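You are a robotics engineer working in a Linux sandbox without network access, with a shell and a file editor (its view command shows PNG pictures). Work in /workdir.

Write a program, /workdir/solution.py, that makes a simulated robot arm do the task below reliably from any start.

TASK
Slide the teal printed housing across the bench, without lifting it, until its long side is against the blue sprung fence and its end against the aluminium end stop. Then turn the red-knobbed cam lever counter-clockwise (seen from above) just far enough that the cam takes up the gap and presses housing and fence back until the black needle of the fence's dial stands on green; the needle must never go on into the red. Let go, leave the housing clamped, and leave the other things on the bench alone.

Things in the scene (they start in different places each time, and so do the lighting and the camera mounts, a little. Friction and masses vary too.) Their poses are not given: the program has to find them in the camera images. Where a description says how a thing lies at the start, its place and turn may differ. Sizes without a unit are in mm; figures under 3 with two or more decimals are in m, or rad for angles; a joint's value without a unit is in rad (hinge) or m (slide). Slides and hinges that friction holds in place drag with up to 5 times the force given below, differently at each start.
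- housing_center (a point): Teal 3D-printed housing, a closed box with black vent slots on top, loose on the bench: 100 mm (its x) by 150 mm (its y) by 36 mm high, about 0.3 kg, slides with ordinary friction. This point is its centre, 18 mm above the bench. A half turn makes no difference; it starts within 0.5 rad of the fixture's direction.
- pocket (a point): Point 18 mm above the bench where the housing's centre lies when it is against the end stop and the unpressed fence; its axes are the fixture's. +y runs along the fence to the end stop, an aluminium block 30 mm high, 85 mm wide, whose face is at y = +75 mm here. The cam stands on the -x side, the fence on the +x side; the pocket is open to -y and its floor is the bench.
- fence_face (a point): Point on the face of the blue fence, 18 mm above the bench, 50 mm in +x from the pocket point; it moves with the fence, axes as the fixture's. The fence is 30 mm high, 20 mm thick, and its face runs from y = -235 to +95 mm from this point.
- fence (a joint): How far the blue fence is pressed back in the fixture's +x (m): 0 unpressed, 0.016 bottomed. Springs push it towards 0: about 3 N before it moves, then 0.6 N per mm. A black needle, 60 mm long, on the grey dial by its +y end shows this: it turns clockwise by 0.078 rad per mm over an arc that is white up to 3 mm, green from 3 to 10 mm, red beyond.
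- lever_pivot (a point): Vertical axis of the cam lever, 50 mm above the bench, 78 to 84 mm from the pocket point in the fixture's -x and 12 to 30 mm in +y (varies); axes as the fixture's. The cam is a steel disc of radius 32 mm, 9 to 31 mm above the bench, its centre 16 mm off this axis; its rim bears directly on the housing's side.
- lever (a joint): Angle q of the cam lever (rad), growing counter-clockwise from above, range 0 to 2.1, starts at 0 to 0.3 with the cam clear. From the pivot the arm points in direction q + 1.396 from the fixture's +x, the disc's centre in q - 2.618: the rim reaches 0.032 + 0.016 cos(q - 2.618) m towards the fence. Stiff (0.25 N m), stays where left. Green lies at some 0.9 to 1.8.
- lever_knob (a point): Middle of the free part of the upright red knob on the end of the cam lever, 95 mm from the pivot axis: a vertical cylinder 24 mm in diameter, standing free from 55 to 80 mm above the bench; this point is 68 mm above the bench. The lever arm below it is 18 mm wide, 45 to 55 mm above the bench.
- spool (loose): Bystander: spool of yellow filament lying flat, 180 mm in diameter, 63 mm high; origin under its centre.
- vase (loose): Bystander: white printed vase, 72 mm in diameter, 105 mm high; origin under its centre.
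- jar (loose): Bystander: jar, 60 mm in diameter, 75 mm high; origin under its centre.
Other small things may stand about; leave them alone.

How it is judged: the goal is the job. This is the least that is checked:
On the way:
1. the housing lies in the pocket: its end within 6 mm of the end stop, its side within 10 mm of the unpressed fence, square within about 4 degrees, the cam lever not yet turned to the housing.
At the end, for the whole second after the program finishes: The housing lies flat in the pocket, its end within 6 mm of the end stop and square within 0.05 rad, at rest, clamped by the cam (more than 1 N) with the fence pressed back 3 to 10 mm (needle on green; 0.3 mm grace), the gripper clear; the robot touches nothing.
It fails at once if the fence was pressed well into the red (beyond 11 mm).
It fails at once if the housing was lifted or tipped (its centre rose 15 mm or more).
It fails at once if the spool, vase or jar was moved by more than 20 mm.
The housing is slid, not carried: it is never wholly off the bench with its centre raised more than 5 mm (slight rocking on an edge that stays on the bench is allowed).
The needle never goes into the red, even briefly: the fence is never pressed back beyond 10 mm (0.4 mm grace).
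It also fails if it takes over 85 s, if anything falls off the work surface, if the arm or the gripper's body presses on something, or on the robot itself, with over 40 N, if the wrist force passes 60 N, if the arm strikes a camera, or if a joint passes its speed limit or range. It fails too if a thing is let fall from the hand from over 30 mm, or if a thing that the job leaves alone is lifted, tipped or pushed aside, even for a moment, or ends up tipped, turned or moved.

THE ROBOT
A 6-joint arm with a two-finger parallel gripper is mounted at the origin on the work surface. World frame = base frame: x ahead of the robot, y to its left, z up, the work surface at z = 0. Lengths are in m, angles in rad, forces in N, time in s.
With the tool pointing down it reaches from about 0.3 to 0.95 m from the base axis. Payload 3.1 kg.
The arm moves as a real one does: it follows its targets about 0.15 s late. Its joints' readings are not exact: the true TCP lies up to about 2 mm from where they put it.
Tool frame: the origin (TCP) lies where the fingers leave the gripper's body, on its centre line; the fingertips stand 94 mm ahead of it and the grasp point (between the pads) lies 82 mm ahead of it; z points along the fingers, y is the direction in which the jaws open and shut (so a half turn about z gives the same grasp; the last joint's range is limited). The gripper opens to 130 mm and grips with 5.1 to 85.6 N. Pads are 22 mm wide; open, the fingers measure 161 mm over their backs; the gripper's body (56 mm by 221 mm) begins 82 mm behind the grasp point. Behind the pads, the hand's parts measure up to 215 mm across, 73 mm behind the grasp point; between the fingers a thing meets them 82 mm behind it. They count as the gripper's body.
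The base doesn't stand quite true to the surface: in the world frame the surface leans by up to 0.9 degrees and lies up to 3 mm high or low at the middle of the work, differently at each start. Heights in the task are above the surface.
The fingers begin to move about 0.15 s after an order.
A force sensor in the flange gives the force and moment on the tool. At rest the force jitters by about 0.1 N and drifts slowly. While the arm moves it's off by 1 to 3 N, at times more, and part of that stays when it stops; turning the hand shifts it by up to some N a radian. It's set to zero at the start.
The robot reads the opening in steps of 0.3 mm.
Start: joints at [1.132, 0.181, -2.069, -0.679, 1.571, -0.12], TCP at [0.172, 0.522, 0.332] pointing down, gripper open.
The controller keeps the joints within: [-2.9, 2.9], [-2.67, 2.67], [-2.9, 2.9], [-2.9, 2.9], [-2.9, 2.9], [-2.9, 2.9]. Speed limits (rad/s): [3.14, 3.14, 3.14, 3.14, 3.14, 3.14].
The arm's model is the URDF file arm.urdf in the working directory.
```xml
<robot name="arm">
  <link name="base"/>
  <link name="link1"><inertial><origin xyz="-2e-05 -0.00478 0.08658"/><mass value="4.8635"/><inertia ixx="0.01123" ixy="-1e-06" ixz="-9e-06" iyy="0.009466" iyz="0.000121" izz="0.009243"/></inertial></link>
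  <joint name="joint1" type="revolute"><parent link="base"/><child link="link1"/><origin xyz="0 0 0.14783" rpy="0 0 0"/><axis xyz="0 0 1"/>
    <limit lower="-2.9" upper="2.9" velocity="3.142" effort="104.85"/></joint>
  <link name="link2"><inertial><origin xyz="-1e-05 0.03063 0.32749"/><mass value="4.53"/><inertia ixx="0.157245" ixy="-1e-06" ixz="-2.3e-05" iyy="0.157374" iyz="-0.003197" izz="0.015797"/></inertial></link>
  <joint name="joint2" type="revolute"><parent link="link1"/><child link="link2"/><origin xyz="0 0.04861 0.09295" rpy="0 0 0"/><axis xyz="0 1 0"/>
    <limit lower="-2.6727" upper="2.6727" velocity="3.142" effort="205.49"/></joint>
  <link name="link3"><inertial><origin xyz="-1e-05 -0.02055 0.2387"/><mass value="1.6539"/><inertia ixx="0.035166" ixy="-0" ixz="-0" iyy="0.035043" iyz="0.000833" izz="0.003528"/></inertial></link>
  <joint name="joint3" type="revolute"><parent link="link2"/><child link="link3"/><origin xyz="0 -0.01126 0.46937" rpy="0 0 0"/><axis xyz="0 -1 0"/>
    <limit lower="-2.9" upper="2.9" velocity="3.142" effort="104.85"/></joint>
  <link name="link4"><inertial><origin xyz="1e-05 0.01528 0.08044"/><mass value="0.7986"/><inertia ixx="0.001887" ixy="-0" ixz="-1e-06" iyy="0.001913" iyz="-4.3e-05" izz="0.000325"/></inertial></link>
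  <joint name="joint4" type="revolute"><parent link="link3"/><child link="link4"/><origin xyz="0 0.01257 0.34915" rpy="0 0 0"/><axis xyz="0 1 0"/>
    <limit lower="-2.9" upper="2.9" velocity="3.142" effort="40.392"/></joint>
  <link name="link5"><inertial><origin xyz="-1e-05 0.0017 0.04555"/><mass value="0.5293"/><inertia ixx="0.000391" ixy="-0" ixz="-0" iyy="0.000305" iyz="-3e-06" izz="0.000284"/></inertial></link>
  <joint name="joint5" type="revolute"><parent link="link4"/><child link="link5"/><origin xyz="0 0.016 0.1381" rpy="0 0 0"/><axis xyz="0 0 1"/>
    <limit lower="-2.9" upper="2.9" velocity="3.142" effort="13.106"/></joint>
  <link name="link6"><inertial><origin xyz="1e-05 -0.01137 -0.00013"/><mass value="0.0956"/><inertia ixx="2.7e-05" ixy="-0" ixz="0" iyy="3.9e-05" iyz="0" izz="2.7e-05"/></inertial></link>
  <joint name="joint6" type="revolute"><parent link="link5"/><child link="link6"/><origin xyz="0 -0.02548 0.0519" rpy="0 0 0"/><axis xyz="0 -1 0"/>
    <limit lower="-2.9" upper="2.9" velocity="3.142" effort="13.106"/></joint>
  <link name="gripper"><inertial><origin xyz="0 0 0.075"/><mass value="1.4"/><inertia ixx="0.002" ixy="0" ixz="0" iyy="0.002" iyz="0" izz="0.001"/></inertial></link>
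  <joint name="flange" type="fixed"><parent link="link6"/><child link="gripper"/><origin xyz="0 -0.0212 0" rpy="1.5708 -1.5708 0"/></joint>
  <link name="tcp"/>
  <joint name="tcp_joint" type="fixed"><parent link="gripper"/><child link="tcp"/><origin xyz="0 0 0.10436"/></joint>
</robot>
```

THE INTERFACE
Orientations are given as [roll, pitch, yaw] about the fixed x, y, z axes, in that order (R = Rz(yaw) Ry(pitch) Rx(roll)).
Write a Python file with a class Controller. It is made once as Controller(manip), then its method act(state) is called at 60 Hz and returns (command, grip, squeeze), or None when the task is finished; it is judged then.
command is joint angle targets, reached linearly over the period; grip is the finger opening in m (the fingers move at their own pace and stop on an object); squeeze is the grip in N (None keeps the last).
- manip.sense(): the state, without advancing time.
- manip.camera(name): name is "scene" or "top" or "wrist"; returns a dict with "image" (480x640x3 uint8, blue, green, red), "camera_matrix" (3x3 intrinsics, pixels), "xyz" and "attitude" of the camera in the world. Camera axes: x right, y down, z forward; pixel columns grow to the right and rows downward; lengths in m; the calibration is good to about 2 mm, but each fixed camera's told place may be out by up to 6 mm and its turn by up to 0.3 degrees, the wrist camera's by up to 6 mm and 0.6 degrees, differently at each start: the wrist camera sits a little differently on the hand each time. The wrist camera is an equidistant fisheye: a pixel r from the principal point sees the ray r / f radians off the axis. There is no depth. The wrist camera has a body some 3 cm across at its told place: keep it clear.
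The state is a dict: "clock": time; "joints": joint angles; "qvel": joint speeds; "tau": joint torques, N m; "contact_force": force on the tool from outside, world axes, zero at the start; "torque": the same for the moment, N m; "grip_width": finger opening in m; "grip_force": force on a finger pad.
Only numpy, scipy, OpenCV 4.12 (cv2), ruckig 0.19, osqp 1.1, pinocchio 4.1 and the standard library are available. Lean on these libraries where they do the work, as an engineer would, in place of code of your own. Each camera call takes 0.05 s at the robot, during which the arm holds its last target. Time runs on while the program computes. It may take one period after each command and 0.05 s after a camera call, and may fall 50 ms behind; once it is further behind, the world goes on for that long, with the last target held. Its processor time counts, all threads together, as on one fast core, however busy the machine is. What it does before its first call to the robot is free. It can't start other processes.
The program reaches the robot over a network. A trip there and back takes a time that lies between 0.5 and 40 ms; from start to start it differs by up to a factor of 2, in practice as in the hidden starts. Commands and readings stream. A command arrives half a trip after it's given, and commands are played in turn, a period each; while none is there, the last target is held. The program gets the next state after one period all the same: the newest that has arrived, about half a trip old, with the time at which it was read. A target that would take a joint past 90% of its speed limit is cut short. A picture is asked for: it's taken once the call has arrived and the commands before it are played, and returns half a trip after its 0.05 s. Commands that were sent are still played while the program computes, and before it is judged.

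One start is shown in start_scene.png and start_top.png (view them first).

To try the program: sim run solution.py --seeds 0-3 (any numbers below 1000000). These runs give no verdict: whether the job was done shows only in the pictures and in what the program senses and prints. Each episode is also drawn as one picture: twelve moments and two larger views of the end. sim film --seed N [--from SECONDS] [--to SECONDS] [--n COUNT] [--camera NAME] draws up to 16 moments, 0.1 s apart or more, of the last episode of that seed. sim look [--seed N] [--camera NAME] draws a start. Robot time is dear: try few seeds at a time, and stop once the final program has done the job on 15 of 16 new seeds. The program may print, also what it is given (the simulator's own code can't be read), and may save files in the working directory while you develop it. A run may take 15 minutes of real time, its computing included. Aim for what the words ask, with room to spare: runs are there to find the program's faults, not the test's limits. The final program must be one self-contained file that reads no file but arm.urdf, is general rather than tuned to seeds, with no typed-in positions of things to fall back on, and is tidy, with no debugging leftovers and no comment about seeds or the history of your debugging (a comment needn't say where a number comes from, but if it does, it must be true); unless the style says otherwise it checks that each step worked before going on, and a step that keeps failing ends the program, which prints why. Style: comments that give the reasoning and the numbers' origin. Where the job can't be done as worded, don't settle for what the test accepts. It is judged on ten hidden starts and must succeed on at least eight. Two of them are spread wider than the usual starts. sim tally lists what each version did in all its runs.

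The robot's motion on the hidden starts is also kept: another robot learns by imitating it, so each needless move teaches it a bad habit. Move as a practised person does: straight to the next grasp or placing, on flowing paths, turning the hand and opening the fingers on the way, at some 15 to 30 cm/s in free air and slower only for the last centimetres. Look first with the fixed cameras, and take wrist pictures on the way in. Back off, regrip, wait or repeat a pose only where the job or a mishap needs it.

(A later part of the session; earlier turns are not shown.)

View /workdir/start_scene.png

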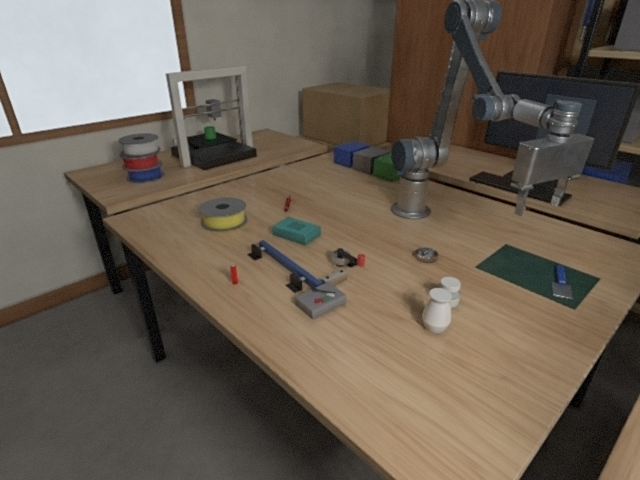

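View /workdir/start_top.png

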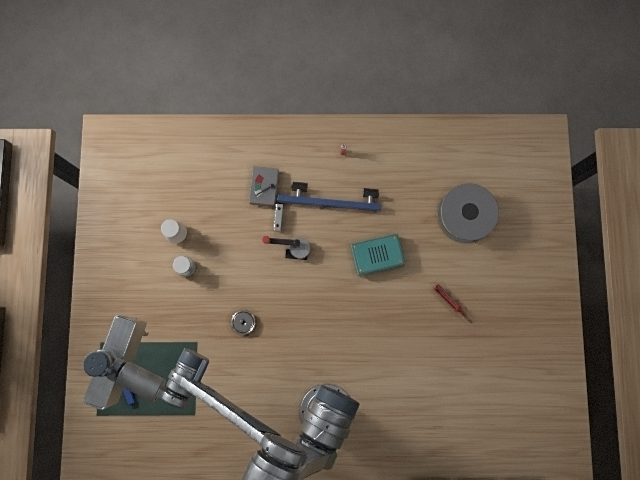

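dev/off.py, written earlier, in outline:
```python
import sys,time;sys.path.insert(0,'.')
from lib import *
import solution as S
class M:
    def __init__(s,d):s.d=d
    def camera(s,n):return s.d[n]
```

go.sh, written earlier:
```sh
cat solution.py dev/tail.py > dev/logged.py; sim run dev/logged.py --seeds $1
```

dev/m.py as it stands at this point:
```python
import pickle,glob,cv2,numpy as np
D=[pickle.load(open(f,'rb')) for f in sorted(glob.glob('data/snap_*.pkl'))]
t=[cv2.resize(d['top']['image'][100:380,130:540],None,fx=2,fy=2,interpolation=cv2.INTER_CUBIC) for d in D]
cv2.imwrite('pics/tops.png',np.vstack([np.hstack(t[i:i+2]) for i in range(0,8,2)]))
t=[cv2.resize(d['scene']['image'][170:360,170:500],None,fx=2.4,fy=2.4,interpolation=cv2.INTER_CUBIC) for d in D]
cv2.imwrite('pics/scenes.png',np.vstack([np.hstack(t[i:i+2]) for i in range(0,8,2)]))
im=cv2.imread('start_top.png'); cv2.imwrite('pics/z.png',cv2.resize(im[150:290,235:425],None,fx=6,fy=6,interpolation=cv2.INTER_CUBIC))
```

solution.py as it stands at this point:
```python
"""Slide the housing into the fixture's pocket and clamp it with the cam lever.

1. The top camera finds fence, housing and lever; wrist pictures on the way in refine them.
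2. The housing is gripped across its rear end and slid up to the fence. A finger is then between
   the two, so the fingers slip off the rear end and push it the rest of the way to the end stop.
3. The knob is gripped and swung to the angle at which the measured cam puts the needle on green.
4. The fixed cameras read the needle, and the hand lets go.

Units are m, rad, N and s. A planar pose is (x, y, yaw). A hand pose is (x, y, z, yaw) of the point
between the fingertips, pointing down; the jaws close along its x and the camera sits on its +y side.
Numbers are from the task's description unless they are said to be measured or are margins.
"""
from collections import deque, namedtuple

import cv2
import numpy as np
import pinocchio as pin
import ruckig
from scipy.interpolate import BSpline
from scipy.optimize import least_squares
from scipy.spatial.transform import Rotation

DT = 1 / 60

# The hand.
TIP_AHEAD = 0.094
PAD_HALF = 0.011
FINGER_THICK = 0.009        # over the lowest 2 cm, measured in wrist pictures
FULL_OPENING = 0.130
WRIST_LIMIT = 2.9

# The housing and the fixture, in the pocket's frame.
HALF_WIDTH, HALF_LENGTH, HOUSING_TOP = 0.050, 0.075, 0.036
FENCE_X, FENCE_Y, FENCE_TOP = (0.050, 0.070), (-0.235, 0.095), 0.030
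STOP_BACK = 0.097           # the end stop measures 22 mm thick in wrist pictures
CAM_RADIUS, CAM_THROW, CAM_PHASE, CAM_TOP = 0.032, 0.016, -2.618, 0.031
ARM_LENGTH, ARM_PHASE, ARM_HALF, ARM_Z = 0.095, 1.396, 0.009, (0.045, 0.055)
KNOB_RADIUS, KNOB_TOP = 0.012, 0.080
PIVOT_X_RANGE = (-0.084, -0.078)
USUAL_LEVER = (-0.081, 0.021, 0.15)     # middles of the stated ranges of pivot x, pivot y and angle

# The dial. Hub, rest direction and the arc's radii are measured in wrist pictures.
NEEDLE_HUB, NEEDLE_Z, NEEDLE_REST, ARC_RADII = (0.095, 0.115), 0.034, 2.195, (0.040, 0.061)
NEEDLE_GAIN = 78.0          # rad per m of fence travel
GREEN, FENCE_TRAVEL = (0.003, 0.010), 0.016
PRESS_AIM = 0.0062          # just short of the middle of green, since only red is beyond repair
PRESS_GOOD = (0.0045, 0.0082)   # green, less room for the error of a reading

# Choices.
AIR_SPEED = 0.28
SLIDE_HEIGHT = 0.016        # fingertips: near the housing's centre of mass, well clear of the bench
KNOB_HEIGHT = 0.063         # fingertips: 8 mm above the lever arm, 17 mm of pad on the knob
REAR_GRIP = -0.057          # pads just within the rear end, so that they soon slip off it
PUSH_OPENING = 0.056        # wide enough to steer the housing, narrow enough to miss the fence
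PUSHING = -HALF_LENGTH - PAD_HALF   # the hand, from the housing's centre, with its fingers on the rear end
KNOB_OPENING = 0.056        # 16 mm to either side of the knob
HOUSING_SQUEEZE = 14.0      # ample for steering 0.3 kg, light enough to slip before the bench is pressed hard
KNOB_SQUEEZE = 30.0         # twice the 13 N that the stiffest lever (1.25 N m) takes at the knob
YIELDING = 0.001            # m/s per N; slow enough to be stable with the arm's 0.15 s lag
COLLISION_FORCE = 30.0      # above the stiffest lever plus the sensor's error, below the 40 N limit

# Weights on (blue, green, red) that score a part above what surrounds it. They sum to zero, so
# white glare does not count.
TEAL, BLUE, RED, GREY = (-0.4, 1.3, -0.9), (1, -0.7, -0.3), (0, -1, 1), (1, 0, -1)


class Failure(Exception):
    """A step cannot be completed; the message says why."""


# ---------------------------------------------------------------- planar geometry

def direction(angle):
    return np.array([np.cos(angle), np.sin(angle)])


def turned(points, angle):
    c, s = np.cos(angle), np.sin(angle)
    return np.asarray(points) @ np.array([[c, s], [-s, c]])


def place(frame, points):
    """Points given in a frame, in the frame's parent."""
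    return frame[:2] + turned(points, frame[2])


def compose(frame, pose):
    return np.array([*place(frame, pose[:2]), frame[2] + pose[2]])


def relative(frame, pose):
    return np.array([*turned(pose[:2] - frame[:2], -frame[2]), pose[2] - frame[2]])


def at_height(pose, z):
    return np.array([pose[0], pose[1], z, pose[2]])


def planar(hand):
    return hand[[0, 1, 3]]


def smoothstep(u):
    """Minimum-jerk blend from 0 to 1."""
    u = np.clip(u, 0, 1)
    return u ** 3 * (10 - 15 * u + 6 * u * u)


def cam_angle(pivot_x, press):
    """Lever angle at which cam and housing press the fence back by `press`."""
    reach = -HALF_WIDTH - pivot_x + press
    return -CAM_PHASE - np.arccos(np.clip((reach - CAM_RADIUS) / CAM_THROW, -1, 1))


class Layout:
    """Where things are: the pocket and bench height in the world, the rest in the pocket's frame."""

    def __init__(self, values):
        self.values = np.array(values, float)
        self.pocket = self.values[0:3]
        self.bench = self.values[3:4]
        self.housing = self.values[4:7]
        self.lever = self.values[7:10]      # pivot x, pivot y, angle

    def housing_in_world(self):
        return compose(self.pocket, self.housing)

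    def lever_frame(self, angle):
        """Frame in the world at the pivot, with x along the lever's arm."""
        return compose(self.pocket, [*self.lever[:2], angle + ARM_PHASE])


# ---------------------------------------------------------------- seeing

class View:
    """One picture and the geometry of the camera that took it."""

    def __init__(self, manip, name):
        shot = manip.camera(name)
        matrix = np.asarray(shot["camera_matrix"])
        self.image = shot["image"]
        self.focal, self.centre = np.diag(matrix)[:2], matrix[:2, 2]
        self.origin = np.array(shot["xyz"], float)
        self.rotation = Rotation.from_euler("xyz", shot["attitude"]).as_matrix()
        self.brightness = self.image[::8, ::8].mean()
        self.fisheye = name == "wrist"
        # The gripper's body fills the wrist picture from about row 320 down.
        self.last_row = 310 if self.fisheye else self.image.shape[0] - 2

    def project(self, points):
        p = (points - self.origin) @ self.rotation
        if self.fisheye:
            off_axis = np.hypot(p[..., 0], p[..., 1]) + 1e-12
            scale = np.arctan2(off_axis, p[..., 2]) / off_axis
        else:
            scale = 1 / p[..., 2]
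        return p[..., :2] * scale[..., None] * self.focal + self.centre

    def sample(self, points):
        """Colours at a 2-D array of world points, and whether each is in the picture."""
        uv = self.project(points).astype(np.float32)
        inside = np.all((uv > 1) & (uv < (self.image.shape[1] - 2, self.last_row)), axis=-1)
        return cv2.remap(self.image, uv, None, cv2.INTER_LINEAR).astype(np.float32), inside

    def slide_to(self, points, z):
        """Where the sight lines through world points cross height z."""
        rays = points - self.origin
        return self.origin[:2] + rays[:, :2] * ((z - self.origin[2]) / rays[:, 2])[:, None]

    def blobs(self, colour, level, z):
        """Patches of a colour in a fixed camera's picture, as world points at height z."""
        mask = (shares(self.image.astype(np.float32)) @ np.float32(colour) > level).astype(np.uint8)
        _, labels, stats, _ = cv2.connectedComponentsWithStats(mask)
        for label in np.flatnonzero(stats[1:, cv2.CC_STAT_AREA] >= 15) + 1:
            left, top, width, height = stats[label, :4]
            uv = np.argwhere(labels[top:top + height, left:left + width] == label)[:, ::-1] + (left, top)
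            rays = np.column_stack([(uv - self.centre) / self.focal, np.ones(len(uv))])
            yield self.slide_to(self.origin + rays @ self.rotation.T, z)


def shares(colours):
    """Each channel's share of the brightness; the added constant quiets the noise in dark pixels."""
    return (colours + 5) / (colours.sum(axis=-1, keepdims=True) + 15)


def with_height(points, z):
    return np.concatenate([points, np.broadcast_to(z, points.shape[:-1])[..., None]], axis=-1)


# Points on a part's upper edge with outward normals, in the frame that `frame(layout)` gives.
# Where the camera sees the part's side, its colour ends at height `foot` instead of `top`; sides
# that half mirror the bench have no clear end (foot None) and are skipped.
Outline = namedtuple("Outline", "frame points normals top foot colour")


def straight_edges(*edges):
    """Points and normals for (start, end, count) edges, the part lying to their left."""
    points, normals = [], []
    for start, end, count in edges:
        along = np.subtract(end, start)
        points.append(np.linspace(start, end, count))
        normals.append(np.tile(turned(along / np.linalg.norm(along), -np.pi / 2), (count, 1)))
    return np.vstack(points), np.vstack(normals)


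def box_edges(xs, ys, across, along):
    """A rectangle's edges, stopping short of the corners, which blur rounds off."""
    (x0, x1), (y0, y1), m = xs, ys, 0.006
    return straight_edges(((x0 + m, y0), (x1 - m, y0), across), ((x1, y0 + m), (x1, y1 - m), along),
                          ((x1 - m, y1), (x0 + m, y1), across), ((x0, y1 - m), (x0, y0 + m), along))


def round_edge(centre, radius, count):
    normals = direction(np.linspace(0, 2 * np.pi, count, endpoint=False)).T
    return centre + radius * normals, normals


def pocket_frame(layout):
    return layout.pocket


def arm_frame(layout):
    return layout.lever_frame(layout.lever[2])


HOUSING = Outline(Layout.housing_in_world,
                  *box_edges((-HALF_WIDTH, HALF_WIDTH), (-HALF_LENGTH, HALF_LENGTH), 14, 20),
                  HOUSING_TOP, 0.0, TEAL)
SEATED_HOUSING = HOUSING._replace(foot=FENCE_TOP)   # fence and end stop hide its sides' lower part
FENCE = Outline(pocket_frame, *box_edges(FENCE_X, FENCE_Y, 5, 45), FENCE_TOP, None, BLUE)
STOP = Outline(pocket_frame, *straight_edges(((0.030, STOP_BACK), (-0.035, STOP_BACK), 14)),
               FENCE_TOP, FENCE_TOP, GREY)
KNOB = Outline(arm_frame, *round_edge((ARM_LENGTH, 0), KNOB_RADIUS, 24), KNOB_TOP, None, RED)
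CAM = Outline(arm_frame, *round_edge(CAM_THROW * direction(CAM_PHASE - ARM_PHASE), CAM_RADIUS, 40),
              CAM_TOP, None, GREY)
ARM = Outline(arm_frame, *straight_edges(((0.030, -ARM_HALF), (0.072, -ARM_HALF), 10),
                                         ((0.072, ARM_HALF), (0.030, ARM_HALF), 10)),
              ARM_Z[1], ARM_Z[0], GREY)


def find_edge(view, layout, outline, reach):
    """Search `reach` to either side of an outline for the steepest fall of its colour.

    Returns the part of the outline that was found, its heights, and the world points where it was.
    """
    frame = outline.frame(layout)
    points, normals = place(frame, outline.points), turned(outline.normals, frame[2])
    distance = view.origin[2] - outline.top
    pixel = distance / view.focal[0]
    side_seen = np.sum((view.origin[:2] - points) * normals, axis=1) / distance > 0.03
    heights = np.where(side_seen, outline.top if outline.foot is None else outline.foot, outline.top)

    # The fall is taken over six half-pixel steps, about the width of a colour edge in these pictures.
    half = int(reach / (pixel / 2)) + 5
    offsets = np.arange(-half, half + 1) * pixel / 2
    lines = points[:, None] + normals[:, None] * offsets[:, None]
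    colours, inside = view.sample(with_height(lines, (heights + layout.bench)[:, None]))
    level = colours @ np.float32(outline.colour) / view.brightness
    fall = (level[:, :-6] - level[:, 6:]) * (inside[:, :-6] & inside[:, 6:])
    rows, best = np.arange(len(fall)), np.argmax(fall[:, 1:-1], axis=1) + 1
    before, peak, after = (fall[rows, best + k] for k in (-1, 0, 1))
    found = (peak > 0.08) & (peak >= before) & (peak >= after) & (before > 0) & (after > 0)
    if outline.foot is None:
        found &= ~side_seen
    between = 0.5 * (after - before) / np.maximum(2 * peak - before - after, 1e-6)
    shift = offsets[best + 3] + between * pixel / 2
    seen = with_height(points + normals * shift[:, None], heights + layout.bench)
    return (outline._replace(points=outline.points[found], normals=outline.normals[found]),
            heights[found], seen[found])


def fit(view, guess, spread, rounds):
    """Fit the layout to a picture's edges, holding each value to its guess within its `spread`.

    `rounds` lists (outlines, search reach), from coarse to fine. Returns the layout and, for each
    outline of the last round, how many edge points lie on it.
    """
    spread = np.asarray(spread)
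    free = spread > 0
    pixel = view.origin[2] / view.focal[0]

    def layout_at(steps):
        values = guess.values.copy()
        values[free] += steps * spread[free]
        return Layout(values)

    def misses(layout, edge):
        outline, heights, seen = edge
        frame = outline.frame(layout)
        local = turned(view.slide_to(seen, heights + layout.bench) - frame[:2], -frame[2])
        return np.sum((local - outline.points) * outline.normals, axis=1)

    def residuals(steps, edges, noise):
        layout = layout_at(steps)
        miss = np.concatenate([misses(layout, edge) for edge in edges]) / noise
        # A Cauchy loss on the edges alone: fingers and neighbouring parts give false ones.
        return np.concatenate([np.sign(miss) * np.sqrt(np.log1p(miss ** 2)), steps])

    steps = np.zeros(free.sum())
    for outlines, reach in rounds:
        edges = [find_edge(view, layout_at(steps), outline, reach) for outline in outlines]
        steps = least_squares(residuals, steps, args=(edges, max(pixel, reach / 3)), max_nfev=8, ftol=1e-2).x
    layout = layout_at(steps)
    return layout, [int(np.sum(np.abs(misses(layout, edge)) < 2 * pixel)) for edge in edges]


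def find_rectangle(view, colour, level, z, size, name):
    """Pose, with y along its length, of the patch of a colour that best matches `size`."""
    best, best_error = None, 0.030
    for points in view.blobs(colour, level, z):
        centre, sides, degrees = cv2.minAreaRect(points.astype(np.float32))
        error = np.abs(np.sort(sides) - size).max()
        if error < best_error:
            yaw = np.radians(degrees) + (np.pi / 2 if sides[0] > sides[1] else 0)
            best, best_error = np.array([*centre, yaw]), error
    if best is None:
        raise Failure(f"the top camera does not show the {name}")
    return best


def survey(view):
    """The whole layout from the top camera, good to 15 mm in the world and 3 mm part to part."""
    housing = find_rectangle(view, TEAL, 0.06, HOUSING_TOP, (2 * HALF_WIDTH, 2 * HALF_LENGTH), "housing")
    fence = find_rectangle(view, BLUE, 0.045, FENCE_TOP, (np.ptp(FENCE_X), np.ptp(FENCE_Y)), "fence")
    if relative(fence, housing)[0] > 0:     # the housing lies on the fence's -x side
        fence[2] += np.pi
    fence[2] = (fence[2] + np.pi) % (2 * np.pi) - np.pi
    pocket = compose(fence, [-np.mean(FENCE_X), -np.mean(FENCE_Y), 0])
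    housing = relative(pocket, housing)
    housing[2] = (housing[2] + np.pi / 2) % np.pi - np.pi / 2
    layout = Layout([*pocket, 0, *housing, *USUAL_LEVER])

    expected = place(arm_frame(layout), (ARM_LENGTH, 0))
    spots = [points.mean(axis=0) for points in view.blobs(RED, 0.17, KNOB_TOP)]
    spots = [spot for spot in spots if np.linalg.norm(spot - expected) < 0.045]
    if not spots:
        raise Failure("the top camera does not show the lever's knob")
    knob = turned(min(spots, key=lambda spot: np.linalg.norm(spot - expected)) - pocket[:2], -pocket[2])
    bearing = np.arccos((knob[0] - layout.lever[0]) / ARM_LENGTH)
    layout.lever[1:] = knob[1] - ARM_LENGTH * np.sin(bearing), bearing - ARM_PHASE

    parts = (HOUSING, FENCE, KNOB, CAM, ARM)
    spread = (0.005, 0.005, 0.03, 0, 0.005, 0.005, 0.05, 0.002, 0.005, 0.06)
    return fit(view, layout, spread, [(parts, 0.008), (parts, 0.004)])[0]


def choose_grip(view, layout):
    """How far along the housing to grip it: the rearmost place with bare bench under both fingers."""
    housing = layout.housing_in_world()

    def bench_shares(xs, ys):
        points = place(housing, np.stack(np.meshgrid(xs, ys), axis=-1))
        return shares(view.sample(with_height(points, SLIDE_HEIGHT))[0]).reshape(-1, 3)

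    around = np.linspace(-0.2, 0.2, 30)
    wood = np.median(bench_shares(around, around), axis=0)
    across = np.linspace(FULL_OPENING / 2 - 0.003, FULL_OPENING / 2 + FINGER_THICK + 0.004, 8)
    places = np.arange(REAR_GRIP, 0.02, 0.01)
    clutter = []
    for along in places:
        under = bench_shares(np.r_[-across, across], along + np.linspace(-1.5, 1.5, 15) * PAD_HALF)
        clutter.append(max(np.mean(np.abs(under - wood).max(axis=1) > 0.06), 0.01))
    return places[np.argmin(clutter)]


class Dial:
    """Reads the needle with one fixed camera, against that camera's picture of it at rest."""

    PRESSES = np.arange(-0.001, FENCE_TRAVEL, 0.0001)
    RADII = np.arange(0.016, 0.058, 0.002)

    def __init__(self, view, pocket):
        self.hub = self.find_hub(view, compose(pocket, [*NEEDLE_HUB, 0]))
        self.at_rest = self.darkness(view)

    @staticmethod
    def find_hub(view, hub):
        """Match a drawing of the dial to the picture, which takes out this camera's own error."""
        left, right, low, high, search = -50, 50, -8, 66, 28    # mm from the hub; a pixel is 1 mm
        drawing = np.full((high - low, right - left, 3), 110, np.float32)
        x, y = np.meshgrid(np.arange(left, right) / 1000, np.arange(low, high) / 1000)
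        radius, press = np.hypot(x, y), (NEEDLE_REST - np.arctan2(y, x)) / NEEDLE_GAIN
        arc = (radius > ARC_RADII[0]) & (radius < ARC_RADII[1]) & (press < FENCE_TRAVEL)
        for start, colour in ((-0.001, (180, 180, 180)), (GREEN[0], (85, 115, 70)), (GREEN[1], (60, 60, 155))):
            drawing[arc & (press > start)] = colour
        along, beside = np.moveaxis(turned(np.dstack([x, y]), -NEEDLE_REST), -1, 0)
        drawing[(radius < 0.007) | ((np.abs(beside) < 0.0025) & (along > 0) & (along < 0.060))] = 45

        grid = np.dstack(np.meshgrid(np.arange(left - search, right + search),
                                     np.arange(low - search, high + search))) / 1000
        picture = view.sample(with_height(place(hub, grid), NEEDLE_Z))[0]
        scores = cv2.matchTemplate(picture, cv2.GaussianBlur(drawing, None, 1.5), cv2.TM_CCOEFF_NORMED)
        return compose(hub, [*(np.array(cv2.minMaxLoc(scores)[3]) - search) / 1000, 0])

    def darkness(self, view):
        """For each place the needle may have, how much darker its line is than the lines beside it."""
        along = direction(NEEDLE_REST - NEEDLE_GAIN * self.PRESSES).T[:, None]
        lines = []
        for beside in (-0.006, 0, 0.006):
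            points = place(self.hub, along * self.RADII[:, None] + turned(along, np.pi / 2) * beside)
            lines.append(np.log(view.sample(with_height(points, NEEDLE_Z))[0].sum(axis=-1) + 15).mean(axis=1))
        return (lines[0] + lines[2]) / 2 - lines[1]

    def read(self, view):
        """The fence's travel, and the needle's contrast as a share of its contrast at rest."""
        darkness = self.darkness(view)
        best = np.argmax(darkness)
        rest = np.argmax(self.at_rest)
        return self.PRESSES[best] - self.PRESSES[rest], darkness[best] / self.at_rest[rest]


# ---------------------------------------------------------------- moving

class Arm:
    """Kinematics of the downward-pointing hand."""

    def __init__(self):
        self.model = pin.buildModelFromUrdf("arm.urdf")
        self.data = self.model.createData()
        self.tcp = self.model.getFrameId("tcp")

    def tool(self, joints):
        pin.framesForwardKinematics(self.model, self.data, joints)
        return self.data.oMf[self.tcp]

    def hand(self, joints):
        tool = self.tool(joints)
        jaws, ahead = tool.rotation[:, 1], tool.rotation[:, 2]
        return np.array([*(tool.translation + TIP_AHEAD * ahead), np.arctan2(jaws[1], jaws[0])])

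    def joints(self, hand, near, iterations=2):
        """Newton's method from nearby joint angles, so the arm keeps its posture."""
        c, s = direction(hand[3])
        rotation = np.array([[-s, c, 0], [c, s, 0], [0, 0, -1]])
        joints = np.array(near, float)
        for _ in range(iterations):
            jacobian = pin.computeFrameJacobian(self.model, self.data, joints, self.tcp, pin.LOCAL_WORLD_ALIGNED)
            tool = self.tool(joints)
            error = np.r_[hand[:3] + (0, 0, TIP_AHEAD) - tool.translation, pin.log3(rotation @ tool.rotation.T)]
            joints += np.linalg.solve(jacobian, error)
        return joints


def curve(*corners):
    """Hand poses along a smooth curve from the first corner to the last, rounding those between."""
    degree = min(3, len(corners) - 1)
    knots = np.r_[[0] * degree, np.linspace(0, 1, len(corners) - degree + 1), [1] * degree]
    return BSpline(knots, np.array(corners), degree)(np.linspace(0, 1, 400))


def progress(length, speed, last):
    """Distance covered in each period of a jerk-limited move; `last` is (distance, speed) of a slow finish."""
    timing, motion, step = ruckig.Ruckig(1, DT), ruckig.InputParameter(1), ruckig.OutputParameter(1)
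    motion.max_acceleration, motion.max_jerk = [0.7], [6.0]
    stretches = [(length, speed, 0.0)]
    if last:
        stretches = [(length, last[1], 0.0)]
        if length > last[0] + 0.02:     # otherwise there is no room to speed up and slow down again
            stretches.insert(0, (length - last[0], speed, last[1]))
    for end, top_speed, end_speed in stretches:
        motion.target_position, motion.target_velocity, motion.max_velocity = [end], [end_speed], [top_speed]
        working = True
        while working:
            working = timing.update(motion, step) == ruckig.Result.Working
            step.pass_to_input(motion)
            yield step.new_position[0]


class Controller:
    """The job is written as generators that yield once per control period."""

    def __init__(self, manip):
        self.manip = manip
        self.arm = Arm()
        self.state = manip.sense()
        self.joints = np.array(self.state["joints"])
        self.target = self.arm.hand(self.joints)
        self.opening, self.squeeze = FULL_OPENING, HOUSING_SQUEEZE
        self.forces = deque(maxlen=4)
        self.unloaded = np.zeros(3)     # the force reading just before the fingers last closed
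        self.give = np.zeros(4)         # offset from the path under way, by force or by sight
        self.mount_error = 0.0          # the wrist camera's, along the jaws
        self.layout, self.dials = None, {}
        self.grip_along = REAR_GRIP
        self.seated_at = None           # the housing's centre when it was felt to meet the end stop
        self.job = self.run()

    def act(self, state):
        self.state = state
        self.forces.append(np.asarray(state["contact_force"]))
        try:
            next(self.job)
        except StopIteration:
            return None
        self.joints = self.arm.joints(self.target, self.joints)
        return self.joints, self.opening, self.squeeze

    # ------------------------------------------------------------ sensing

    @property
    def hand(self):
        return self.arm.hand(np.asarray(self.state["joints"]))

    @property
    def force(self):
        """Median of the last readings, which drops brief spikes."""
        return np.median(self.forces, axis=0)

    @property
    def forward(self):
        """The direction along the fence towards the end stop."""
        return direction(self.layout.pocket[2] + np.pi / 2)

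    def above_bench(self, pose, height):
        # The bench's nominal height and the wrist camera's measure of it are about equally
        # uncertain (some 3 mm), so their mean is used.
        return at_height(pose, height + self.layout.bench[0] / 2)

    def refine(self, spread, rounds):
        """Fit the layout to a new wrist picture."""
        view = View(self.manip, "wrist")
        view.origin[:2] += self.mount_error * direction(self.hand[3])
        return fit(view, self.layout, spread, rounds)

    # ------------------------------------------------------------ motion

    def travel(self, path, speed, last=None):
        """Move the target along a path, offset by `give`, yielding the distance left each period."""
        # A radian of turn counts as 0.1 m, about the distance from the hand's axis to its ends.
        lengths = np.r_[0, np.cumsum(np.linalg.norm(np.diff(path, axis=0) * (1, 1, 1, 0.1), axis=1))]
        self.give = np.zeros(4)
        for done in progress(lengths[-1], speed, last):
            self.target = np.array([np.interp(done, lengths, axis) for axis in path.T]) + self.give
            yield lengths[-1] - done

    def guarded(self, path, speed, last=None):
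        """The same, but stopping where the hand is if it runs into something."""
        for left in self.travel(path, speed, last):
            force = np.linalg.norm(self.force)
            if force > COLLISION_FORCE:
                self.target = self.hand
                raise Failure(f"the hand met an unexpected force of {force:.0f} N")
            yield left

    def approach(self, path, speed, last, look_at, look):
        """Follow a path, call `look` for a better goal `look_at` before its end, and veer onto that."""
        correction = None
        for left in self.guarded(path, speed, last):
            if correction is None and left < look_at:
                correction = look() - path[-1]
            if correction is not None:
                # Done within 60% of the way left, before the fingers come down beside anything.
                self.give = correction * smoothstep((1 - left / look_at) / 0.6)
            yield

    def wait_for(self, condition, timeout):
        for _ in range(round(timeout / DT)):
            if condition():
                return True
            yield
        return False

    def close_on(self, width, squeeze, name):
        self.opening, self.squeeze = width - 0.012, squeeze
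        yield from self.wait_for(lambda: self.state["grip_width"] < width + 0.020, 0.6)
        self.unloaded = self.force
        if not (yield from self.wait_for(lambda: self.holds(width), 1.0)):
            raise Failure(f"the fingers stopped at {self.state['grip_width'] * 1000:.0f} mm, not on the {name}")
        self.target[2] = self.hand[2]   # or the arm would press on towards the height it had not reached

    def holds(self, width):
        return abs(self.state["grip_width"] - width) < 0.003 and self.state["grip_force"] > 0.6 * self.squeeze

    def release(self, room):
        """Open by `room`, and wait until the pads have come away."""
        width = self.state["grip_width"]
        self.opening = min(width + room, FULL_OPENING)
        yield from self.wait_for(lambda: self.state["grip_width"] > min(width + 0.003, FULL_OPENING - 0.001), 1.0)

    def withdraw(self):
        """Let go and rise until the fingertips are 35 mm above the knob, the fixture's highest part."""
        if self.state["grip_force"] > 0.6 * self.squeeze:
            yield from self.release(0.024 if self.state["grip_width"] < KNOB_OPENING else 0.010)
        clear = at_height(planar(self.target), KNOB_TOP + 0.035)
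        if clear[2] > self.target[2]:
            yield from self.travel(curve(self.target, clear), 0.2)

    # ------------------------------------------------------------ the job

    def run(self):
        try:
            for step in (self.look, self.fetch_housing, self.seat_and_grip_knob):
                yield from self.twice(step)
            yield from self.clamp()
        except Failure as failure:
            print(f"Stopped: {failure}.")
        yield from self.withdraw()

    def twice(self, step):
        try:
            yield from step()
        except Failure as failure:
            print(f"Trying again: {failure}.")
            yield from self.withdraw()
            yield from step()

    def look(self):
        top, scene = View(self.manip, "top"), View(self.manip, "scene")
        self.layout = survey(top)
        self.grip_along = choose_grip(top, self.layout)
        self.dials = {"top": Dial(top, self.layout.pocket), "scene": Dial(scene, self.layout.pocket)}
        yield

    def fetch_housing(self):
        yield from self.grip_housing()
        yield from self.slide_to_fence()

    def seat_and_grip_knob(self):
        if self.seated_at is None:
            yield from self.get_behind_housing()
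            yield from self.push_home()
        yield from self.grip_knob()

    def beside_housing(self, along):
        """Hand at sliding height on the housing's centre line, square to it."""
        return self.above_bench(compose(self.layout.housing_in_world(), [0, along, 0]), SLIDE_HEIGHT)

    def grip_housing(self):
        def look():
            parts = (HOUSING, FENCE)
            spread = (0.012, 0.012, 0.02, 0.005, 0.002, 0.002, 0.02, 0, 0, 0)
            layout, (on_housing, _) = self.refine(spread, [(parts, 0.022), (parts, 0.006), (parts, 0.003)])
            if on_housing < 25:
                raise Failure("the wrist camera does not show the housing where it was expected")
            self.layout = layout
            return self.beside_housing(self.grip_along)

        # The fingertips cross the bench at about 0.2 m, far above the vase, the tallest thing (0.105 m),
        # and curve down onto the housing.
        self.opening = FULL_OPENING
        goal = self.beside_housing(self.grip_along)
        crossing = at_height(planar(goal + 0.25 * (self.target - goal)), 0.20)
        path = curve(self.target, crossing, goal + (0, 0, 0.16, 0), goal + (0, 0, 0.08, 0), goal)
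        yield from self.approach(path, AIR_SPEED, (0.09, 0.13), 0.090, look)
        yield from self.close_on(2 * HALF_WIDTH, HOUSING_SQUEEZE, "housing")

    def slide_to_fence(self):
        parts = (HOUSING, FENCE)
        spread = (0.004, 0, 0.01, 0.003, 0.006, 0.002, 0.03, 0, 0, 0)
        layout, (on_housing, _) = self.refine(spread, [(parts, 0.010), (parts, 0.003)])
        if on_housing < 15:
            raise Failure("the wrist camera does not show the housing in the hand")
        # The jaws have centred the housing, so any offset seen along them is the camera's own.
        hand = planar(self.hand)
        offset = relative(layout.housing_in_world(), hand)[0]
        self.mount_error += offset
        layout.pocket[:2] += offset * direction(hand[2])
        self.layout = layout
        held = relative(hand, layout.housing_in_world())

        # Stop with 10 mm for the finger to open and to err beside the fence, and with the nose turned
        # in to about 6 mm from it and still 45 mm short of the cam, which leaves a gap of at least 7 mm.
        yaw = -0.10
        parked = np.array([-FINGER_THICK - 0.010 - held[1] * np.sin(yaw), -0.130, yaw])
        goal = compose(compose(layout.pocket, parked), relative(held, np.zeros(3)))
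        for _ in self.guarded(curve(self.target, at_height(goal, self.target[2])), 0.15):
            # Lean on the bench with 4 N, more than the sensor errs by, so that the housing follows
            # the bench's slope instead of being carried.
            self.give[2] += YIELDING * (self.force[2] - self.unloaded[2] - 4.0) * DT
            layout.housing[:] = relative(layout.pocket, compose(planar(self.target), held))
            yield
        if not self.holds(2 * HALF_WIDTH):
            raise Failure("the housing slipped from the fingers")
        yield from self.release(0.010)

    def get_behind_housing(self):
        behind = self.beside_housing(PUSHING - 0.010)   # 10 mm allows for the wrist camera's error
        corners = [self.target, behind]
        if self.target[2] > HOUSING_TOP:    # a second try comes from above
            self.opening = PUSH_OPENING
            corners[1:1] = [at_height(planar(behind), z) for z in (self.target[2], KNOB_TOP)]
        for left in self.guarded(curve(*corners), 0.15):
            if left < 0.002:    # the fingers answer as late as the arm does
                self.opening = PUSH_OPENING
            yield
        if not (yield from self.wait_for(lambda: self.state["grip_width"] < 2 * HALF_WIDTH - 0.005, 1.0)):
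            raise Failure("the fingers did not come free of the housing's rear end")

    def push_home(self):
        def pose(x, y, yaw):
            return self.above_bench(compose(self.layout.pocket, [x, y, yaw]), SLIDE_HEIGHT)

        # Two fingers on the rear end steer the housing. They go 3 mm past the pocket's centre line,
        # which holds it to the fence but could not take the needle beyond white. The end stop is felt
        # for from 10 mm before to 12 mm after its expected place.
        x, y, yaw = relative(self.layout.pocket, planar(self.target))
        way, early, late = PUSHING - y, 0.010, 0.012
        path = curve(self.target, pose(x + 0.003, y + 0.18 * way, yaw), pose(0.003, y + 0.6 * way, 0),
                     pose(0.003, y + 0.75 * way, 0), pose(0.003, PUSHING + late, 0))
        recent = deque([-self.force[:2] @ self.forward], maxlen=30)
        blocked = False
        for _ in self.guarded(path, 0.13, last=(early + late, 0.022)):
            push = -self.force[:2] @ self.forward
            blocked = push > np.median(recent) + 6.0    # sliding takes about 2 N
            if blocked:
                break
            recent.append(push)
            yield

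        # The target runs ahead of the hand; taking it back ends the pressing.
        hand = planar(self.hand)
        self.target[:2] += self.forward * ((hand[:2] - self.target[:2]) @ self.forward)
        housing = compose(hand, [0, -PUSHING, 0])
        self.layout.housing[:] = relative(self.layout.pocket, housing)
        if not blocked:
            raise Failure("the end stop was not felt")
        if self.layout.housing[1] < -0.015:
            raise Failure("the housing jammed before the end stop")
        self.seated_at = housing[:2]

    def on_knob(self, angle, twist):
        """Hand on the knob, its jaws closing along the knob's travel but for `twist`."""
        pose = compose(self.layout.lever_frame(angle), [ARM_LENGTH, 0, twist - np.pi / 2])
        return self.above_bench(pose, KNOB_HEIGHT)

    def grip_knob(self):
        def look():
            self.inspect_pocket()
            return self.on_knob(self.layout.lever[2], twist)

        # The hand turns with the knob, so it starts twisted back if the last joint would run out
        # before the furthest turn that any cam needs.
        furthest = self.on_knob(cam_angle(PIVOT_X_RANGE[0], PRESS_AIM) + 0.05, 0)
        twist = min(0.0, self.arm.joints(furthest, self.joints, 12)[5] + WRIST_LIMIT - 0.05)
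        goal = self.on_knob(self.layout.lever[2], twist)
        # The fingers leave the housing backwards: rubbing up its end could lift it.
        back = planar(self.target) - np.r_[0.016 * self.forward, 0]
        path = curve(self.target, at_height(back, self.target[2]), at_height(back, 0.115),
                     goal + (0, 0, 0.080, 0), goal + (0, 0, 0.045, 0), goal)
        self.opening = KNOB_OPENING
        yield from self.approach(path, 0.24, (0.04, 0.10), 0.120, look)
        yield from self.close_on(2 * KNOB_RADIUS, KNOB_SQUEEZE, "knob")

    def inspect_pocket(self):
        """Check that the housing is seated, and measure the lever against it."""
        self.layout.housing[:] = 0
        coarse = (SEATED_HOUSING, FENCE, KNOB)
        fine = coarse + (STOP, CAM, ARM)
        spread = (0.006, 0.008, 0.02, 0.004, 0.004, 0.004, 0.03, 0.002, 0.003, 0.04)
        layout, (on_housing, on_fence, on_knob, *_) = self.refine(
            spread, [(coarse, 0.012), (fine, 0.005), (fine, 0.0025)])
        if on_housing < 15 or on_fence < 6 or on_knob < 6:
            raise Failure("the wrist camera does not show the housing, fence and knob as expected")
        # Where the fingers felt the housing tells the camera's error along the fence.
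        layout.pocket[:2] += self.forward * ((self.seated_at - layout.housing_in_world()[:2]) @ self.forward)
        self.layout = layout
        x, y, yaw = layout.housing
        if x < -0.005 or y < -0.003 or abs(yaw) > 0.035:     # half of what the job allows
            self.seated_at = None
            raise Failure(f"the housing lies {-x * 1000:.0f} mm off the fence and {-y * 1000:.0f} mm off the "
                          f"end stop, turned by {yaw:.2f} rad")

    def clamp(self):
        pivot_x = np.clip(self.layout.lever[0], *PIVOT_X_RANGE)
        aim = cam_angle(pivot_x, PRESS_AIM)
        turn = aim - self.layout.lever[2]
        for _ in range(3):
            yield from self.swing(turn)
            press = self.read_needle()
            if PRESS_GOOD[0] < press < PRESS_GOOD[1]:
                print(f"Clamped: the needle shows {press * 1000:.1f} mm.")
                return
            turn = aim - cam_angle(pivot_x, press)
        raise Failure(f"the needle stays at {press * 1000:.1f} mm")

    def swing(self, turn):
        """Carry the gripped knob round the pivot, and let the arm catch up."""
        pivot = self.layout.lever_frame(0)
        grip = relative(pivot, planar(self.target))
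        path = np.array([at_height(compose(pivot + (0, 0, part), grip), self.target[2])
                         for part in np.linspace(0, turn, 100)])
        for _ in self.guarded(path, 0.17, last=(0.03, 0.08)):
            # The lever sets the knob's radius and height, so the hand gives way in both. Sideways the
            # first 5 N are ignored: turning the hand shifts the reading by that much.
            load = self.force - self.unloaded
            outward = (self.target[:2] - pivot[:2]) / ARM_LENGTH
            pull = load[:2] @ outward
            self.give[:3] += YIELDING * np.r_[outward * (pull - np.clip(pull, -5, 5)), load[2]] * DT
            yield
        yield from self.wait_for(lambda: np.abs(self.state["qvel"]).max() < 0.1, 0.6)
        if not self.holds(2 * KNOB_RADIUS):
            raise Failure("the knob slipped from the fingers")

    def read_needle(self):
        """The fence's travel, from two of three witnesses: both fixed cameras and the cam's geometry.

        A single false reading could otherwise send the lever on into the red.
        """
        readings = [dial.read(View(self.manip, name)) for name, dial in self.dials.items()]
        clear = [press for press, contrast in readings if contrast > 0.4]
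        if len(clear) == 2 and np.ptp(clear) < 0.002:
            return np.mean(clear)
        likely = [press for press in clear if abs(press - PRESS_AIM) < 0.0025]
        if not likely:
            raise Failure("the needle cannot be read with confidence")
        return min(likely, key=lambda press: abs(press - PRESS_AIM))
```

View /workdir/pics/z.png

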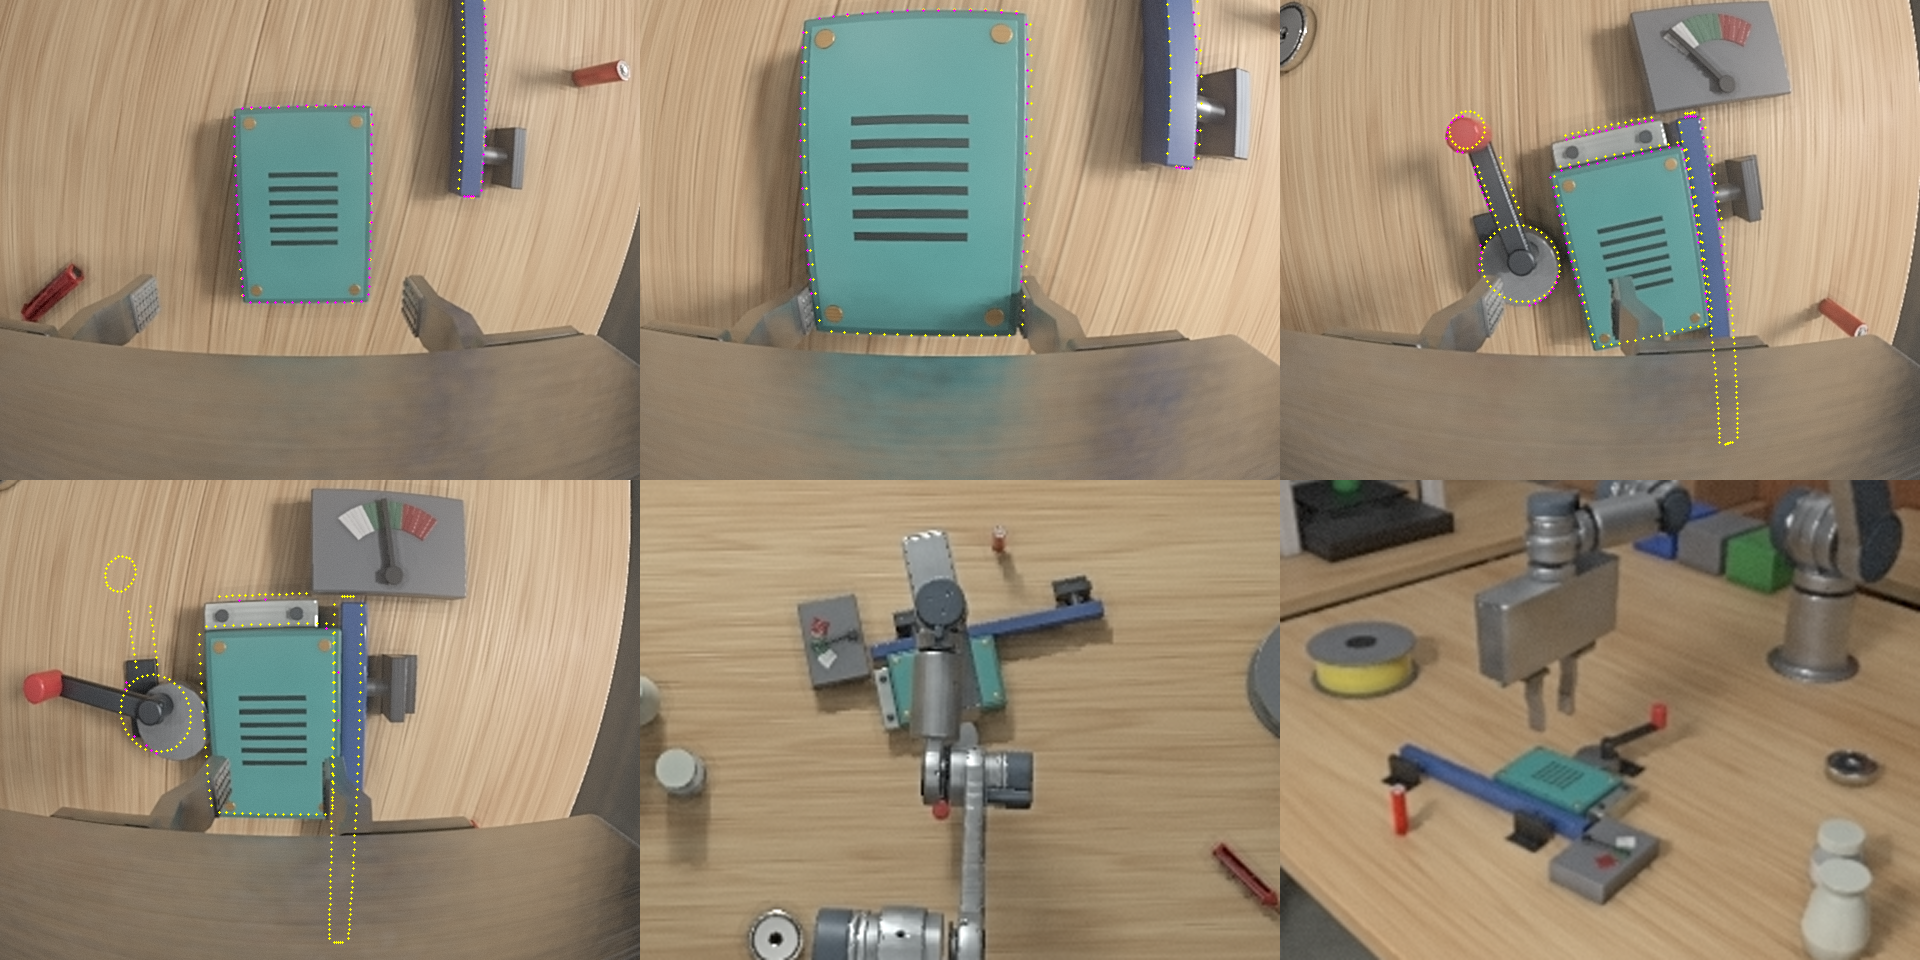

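```bash
cd /workdir; cat > dev/summ.py <<'E'
from off import *
import os
fs=sorted(glob.glob('data/run*'),key=os.path.getmtime)[-int(sys.argv[1]):];out=[]
for f in fs:
    L,P=pickle.load(open(f,'rb'));s=f[9:15]
    for ph in('slide_to_fence','push_home','clamp'):
        F=np.array([l[1]['contact_force'] for l in L if l[0]==ph])
        if len(F): s+=' %s xy %.0f z %.0f..%.0f |'%(ph[:5],np.linalg.norm(F[:,:2],axis=1).max(),F[:,2].min(),F[:,2].max())
    lay=L[5][4];print(s,'j6 %.2f'%min(l[1]['joints'][5] for l in L),lay[:3],lay[4:])
    n,i,d,_,m=P[-1];lay=L[-1][4]
    o=ortho(d,1,lay[:2],lay[2],.033+lay[3],-.2,.17,-.09,.2,.0006);cv2.putText(o,f[9:15],(5,25),0,.8,(0,0,0),2);out.append(o)
while len(out)%3:out.append(out[0]*0)
cv2.imwrite('pics/z.png',np.vstack([np.hstack(out[i:i+3]) for i in range(0,len(out),3)]))
E
sh dev/go.sh 2-7 | grep -v drawn; python dev/summ.py 6
```

View /workdir/pics/z.png

```text
seed 2: ran (17.38 s)
  peaks (forces smoothed over 0.04 s; joint_speed as a share of its limit): {'wrist_N': 14.41, 'joint_speed': 0.43}
  printed:
    fit [68, 55, 14, 20, 20]; fit [68, 25]; fit [51, 16]; fit [43, 24, 14, 14, 18, 11]; felt [ 3.1  5.2 -0.7] seen [ -5.4  -0.1  -0.7  -1.6 -81.   23.7  94.6] mount -2.0 along -0.057
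    needle 5.8 contrast 0.81
    needle 7.0 contrast 1.71
    Clamped: the needle shows 6.4 mm.
    done at 14.1833
    data/run_1.9159.pkl
seed 3: ran (17.71 s)
  peaks (forces smoothed over 0.04 s; joint_speed as a share of its limit): {'wrist_N': 13.53, 'joint_speed': 0.45}
  printed:
    fit [59, 55, 13, 20, 20]; fit [68, 24]; fit [51, 18]; fit [45, 25, 14, 14, 18, 7]; felt [ 3.2  0.5 -1.9] seen [ -3.   -0.8  -0.5  -0.3 -84.6  19.2 266.6] mount -1.3 along -0.057
    needle 6.3 contrast 0.84
    needle 6.6 contrast 1.50
    Clamped: the needle shows 6.5 mm.
    done at 14.5167
    data/run_1.9108.pkl
seed 4: ran (16.78 s)
  peaks (forces smoothed over 0.04 s; joint_speed as a share of its limit): {'wrist_N': 10.87, 'joint_speed': 0.41}
  printed:
    fit [63, 55, 13, 17, 20]; fit [68, 28]; fit [52, 21]; fit [45, 24, 12, 14, 18, 17]; felt [ 3.1 -0.9 -1. ] seen [-5.500e+00 -3.000e-01 -1.000e-01  4.500e+00 -8.070e+01  1.830e+01
      1.354e+02] mount -0.9 along -0.057
    needle 6.0 contrast 0.89
    needle 7.0 contrast 1.22
    Clamped: the needle shows 6.5 mm.
    done at 13.5917
    data/run_1.9213.pkl
seed 5: ran (16.85 s)
  peaks (forces smoothed over 0.04 s; joint_speed as a share of its limit): {'wrist_N': 10.88, 'joint_speed': 0.47}
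  printed:
    fit [62, 55, 14, 19, 20]; fit [68, 27]; fit [50, 21]; fit [44, 24, 14, 14, 17, 14]; felt [ 3.3 -4.4 -2.3] seen [ -6.1   0.   -0.3   3.5 -85.   17.8 198.8] mount -2.8 along -0.057
    needle 5.8 contrast 0.89
    needle 6.6 contrast 1.37
    Clamped: the needle shows 6.2 mm.
    done at 13.6
    data/run_1.9023.pkl
seed 6: ran (17.06 s)
  peaks (forces smoothed over 0.04 s; joint_speed as a share of its limit): {'wrist_N': 11.26, 'joint_speed': 0.4}
  printed:
    fit [68, 55, 14, 19, 20]; fit [68, 34]; fit [51, 27]; fit [43, 23, 15, 14, 19, 16]; felt [ 3.1  1.  -1.8] seen [ 3.70e+00  5.00e-01 -2.00e-01  1.30e+00 -7.81e+01  2.27e+01  2.14e+02] mount -2.6 along -0.057
    needle 6.0 contrast 0.73
    needle 6.6 contrast 1.30
    Clamped: the needle shows 6.3 mm.
    done at 13.9
    data/run_1.9110.pkl
seed 7: ran (17.24 s)
  peaks (forces smoothed over 0.04 s; joint_speed as a share of its limit): {'wrist_N': 10.75, 'joint_speed': 0.44}
  printed:
    fit [65, 55, 13, 18, 20]; fit [68, 24]; fit [49, 17]; fit [43, 24, 14, 14, 17, 18]; felt [ 3.3  0.9 -1.7] seen [  0.6  -0.5  -0.5   3.6 -83.2  27.1   9.5] mount 0.5 along -0.057
    needle 6.3 contrast 0.77
    needle 7.6 contrast 1.14
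    Clamped: the needle shows 7.0 mm.
    done at 13.9917
    data/run_1.8947.pkl
6 run
1.9213 slide xy 4 z -0..7 | push_ xy 8 z -2..2 | clamp xy 12 z -2..3 | j6 -2.36 [ 0.5661  0.085  -0.171 ] [-0.0515 -0.2085 -0.0196 -0.0801  0.0182  0.145 ]
1.9108 slide xy 6 z -0..13 | push_ xy 9 z -2..1 | clamp xy 7 z -6..2 | j6 -2.79 [0.653  0.017  0.0351] [-0.0603 -0.2414 -0.0085 -0.0831  0.0208  0.2863]
1.9023 slide xy 4 z -1..8 | push_ xy 9 z -2..2 | clamp xy 6 z -5..6 | j6 -2.72 [ 0.6318  0.096  -0.0929] [-0.0963 -0.1763 -0.2663 -0.083   0.0167  0.2159]
1.9159 slide xy 8 z -3..14 | push_ xy 9 z -1..3 | clamp xy 9 z -10..9 | j6 -2.51 [ 0.5245 -0.0102 -0.1652] [-0.0837 -0.2014 -0.347  -0.0807  0.0242  0.1031]
1.8947 slide xy 6 z 1..9 | push_ xy 9 z -1..3 | clamp xy 7 z -5..5 | j6 -2.57 [ 0.6296  0.1171 -0.1077] [-0.0558 -0.2151 -0.2223 -0.0822  0.0272  0.0244]
1.9110 slide xy 6 z 1..11 | push_ xy 8 z -1..2 | clamp xy 4 z -2..6 | j6 -2.35 [ 0.6061  0.0803 -0.0476] [-0.0612 -0.2403  0.3539 -0.0784  0.0239  0.23  ]
```

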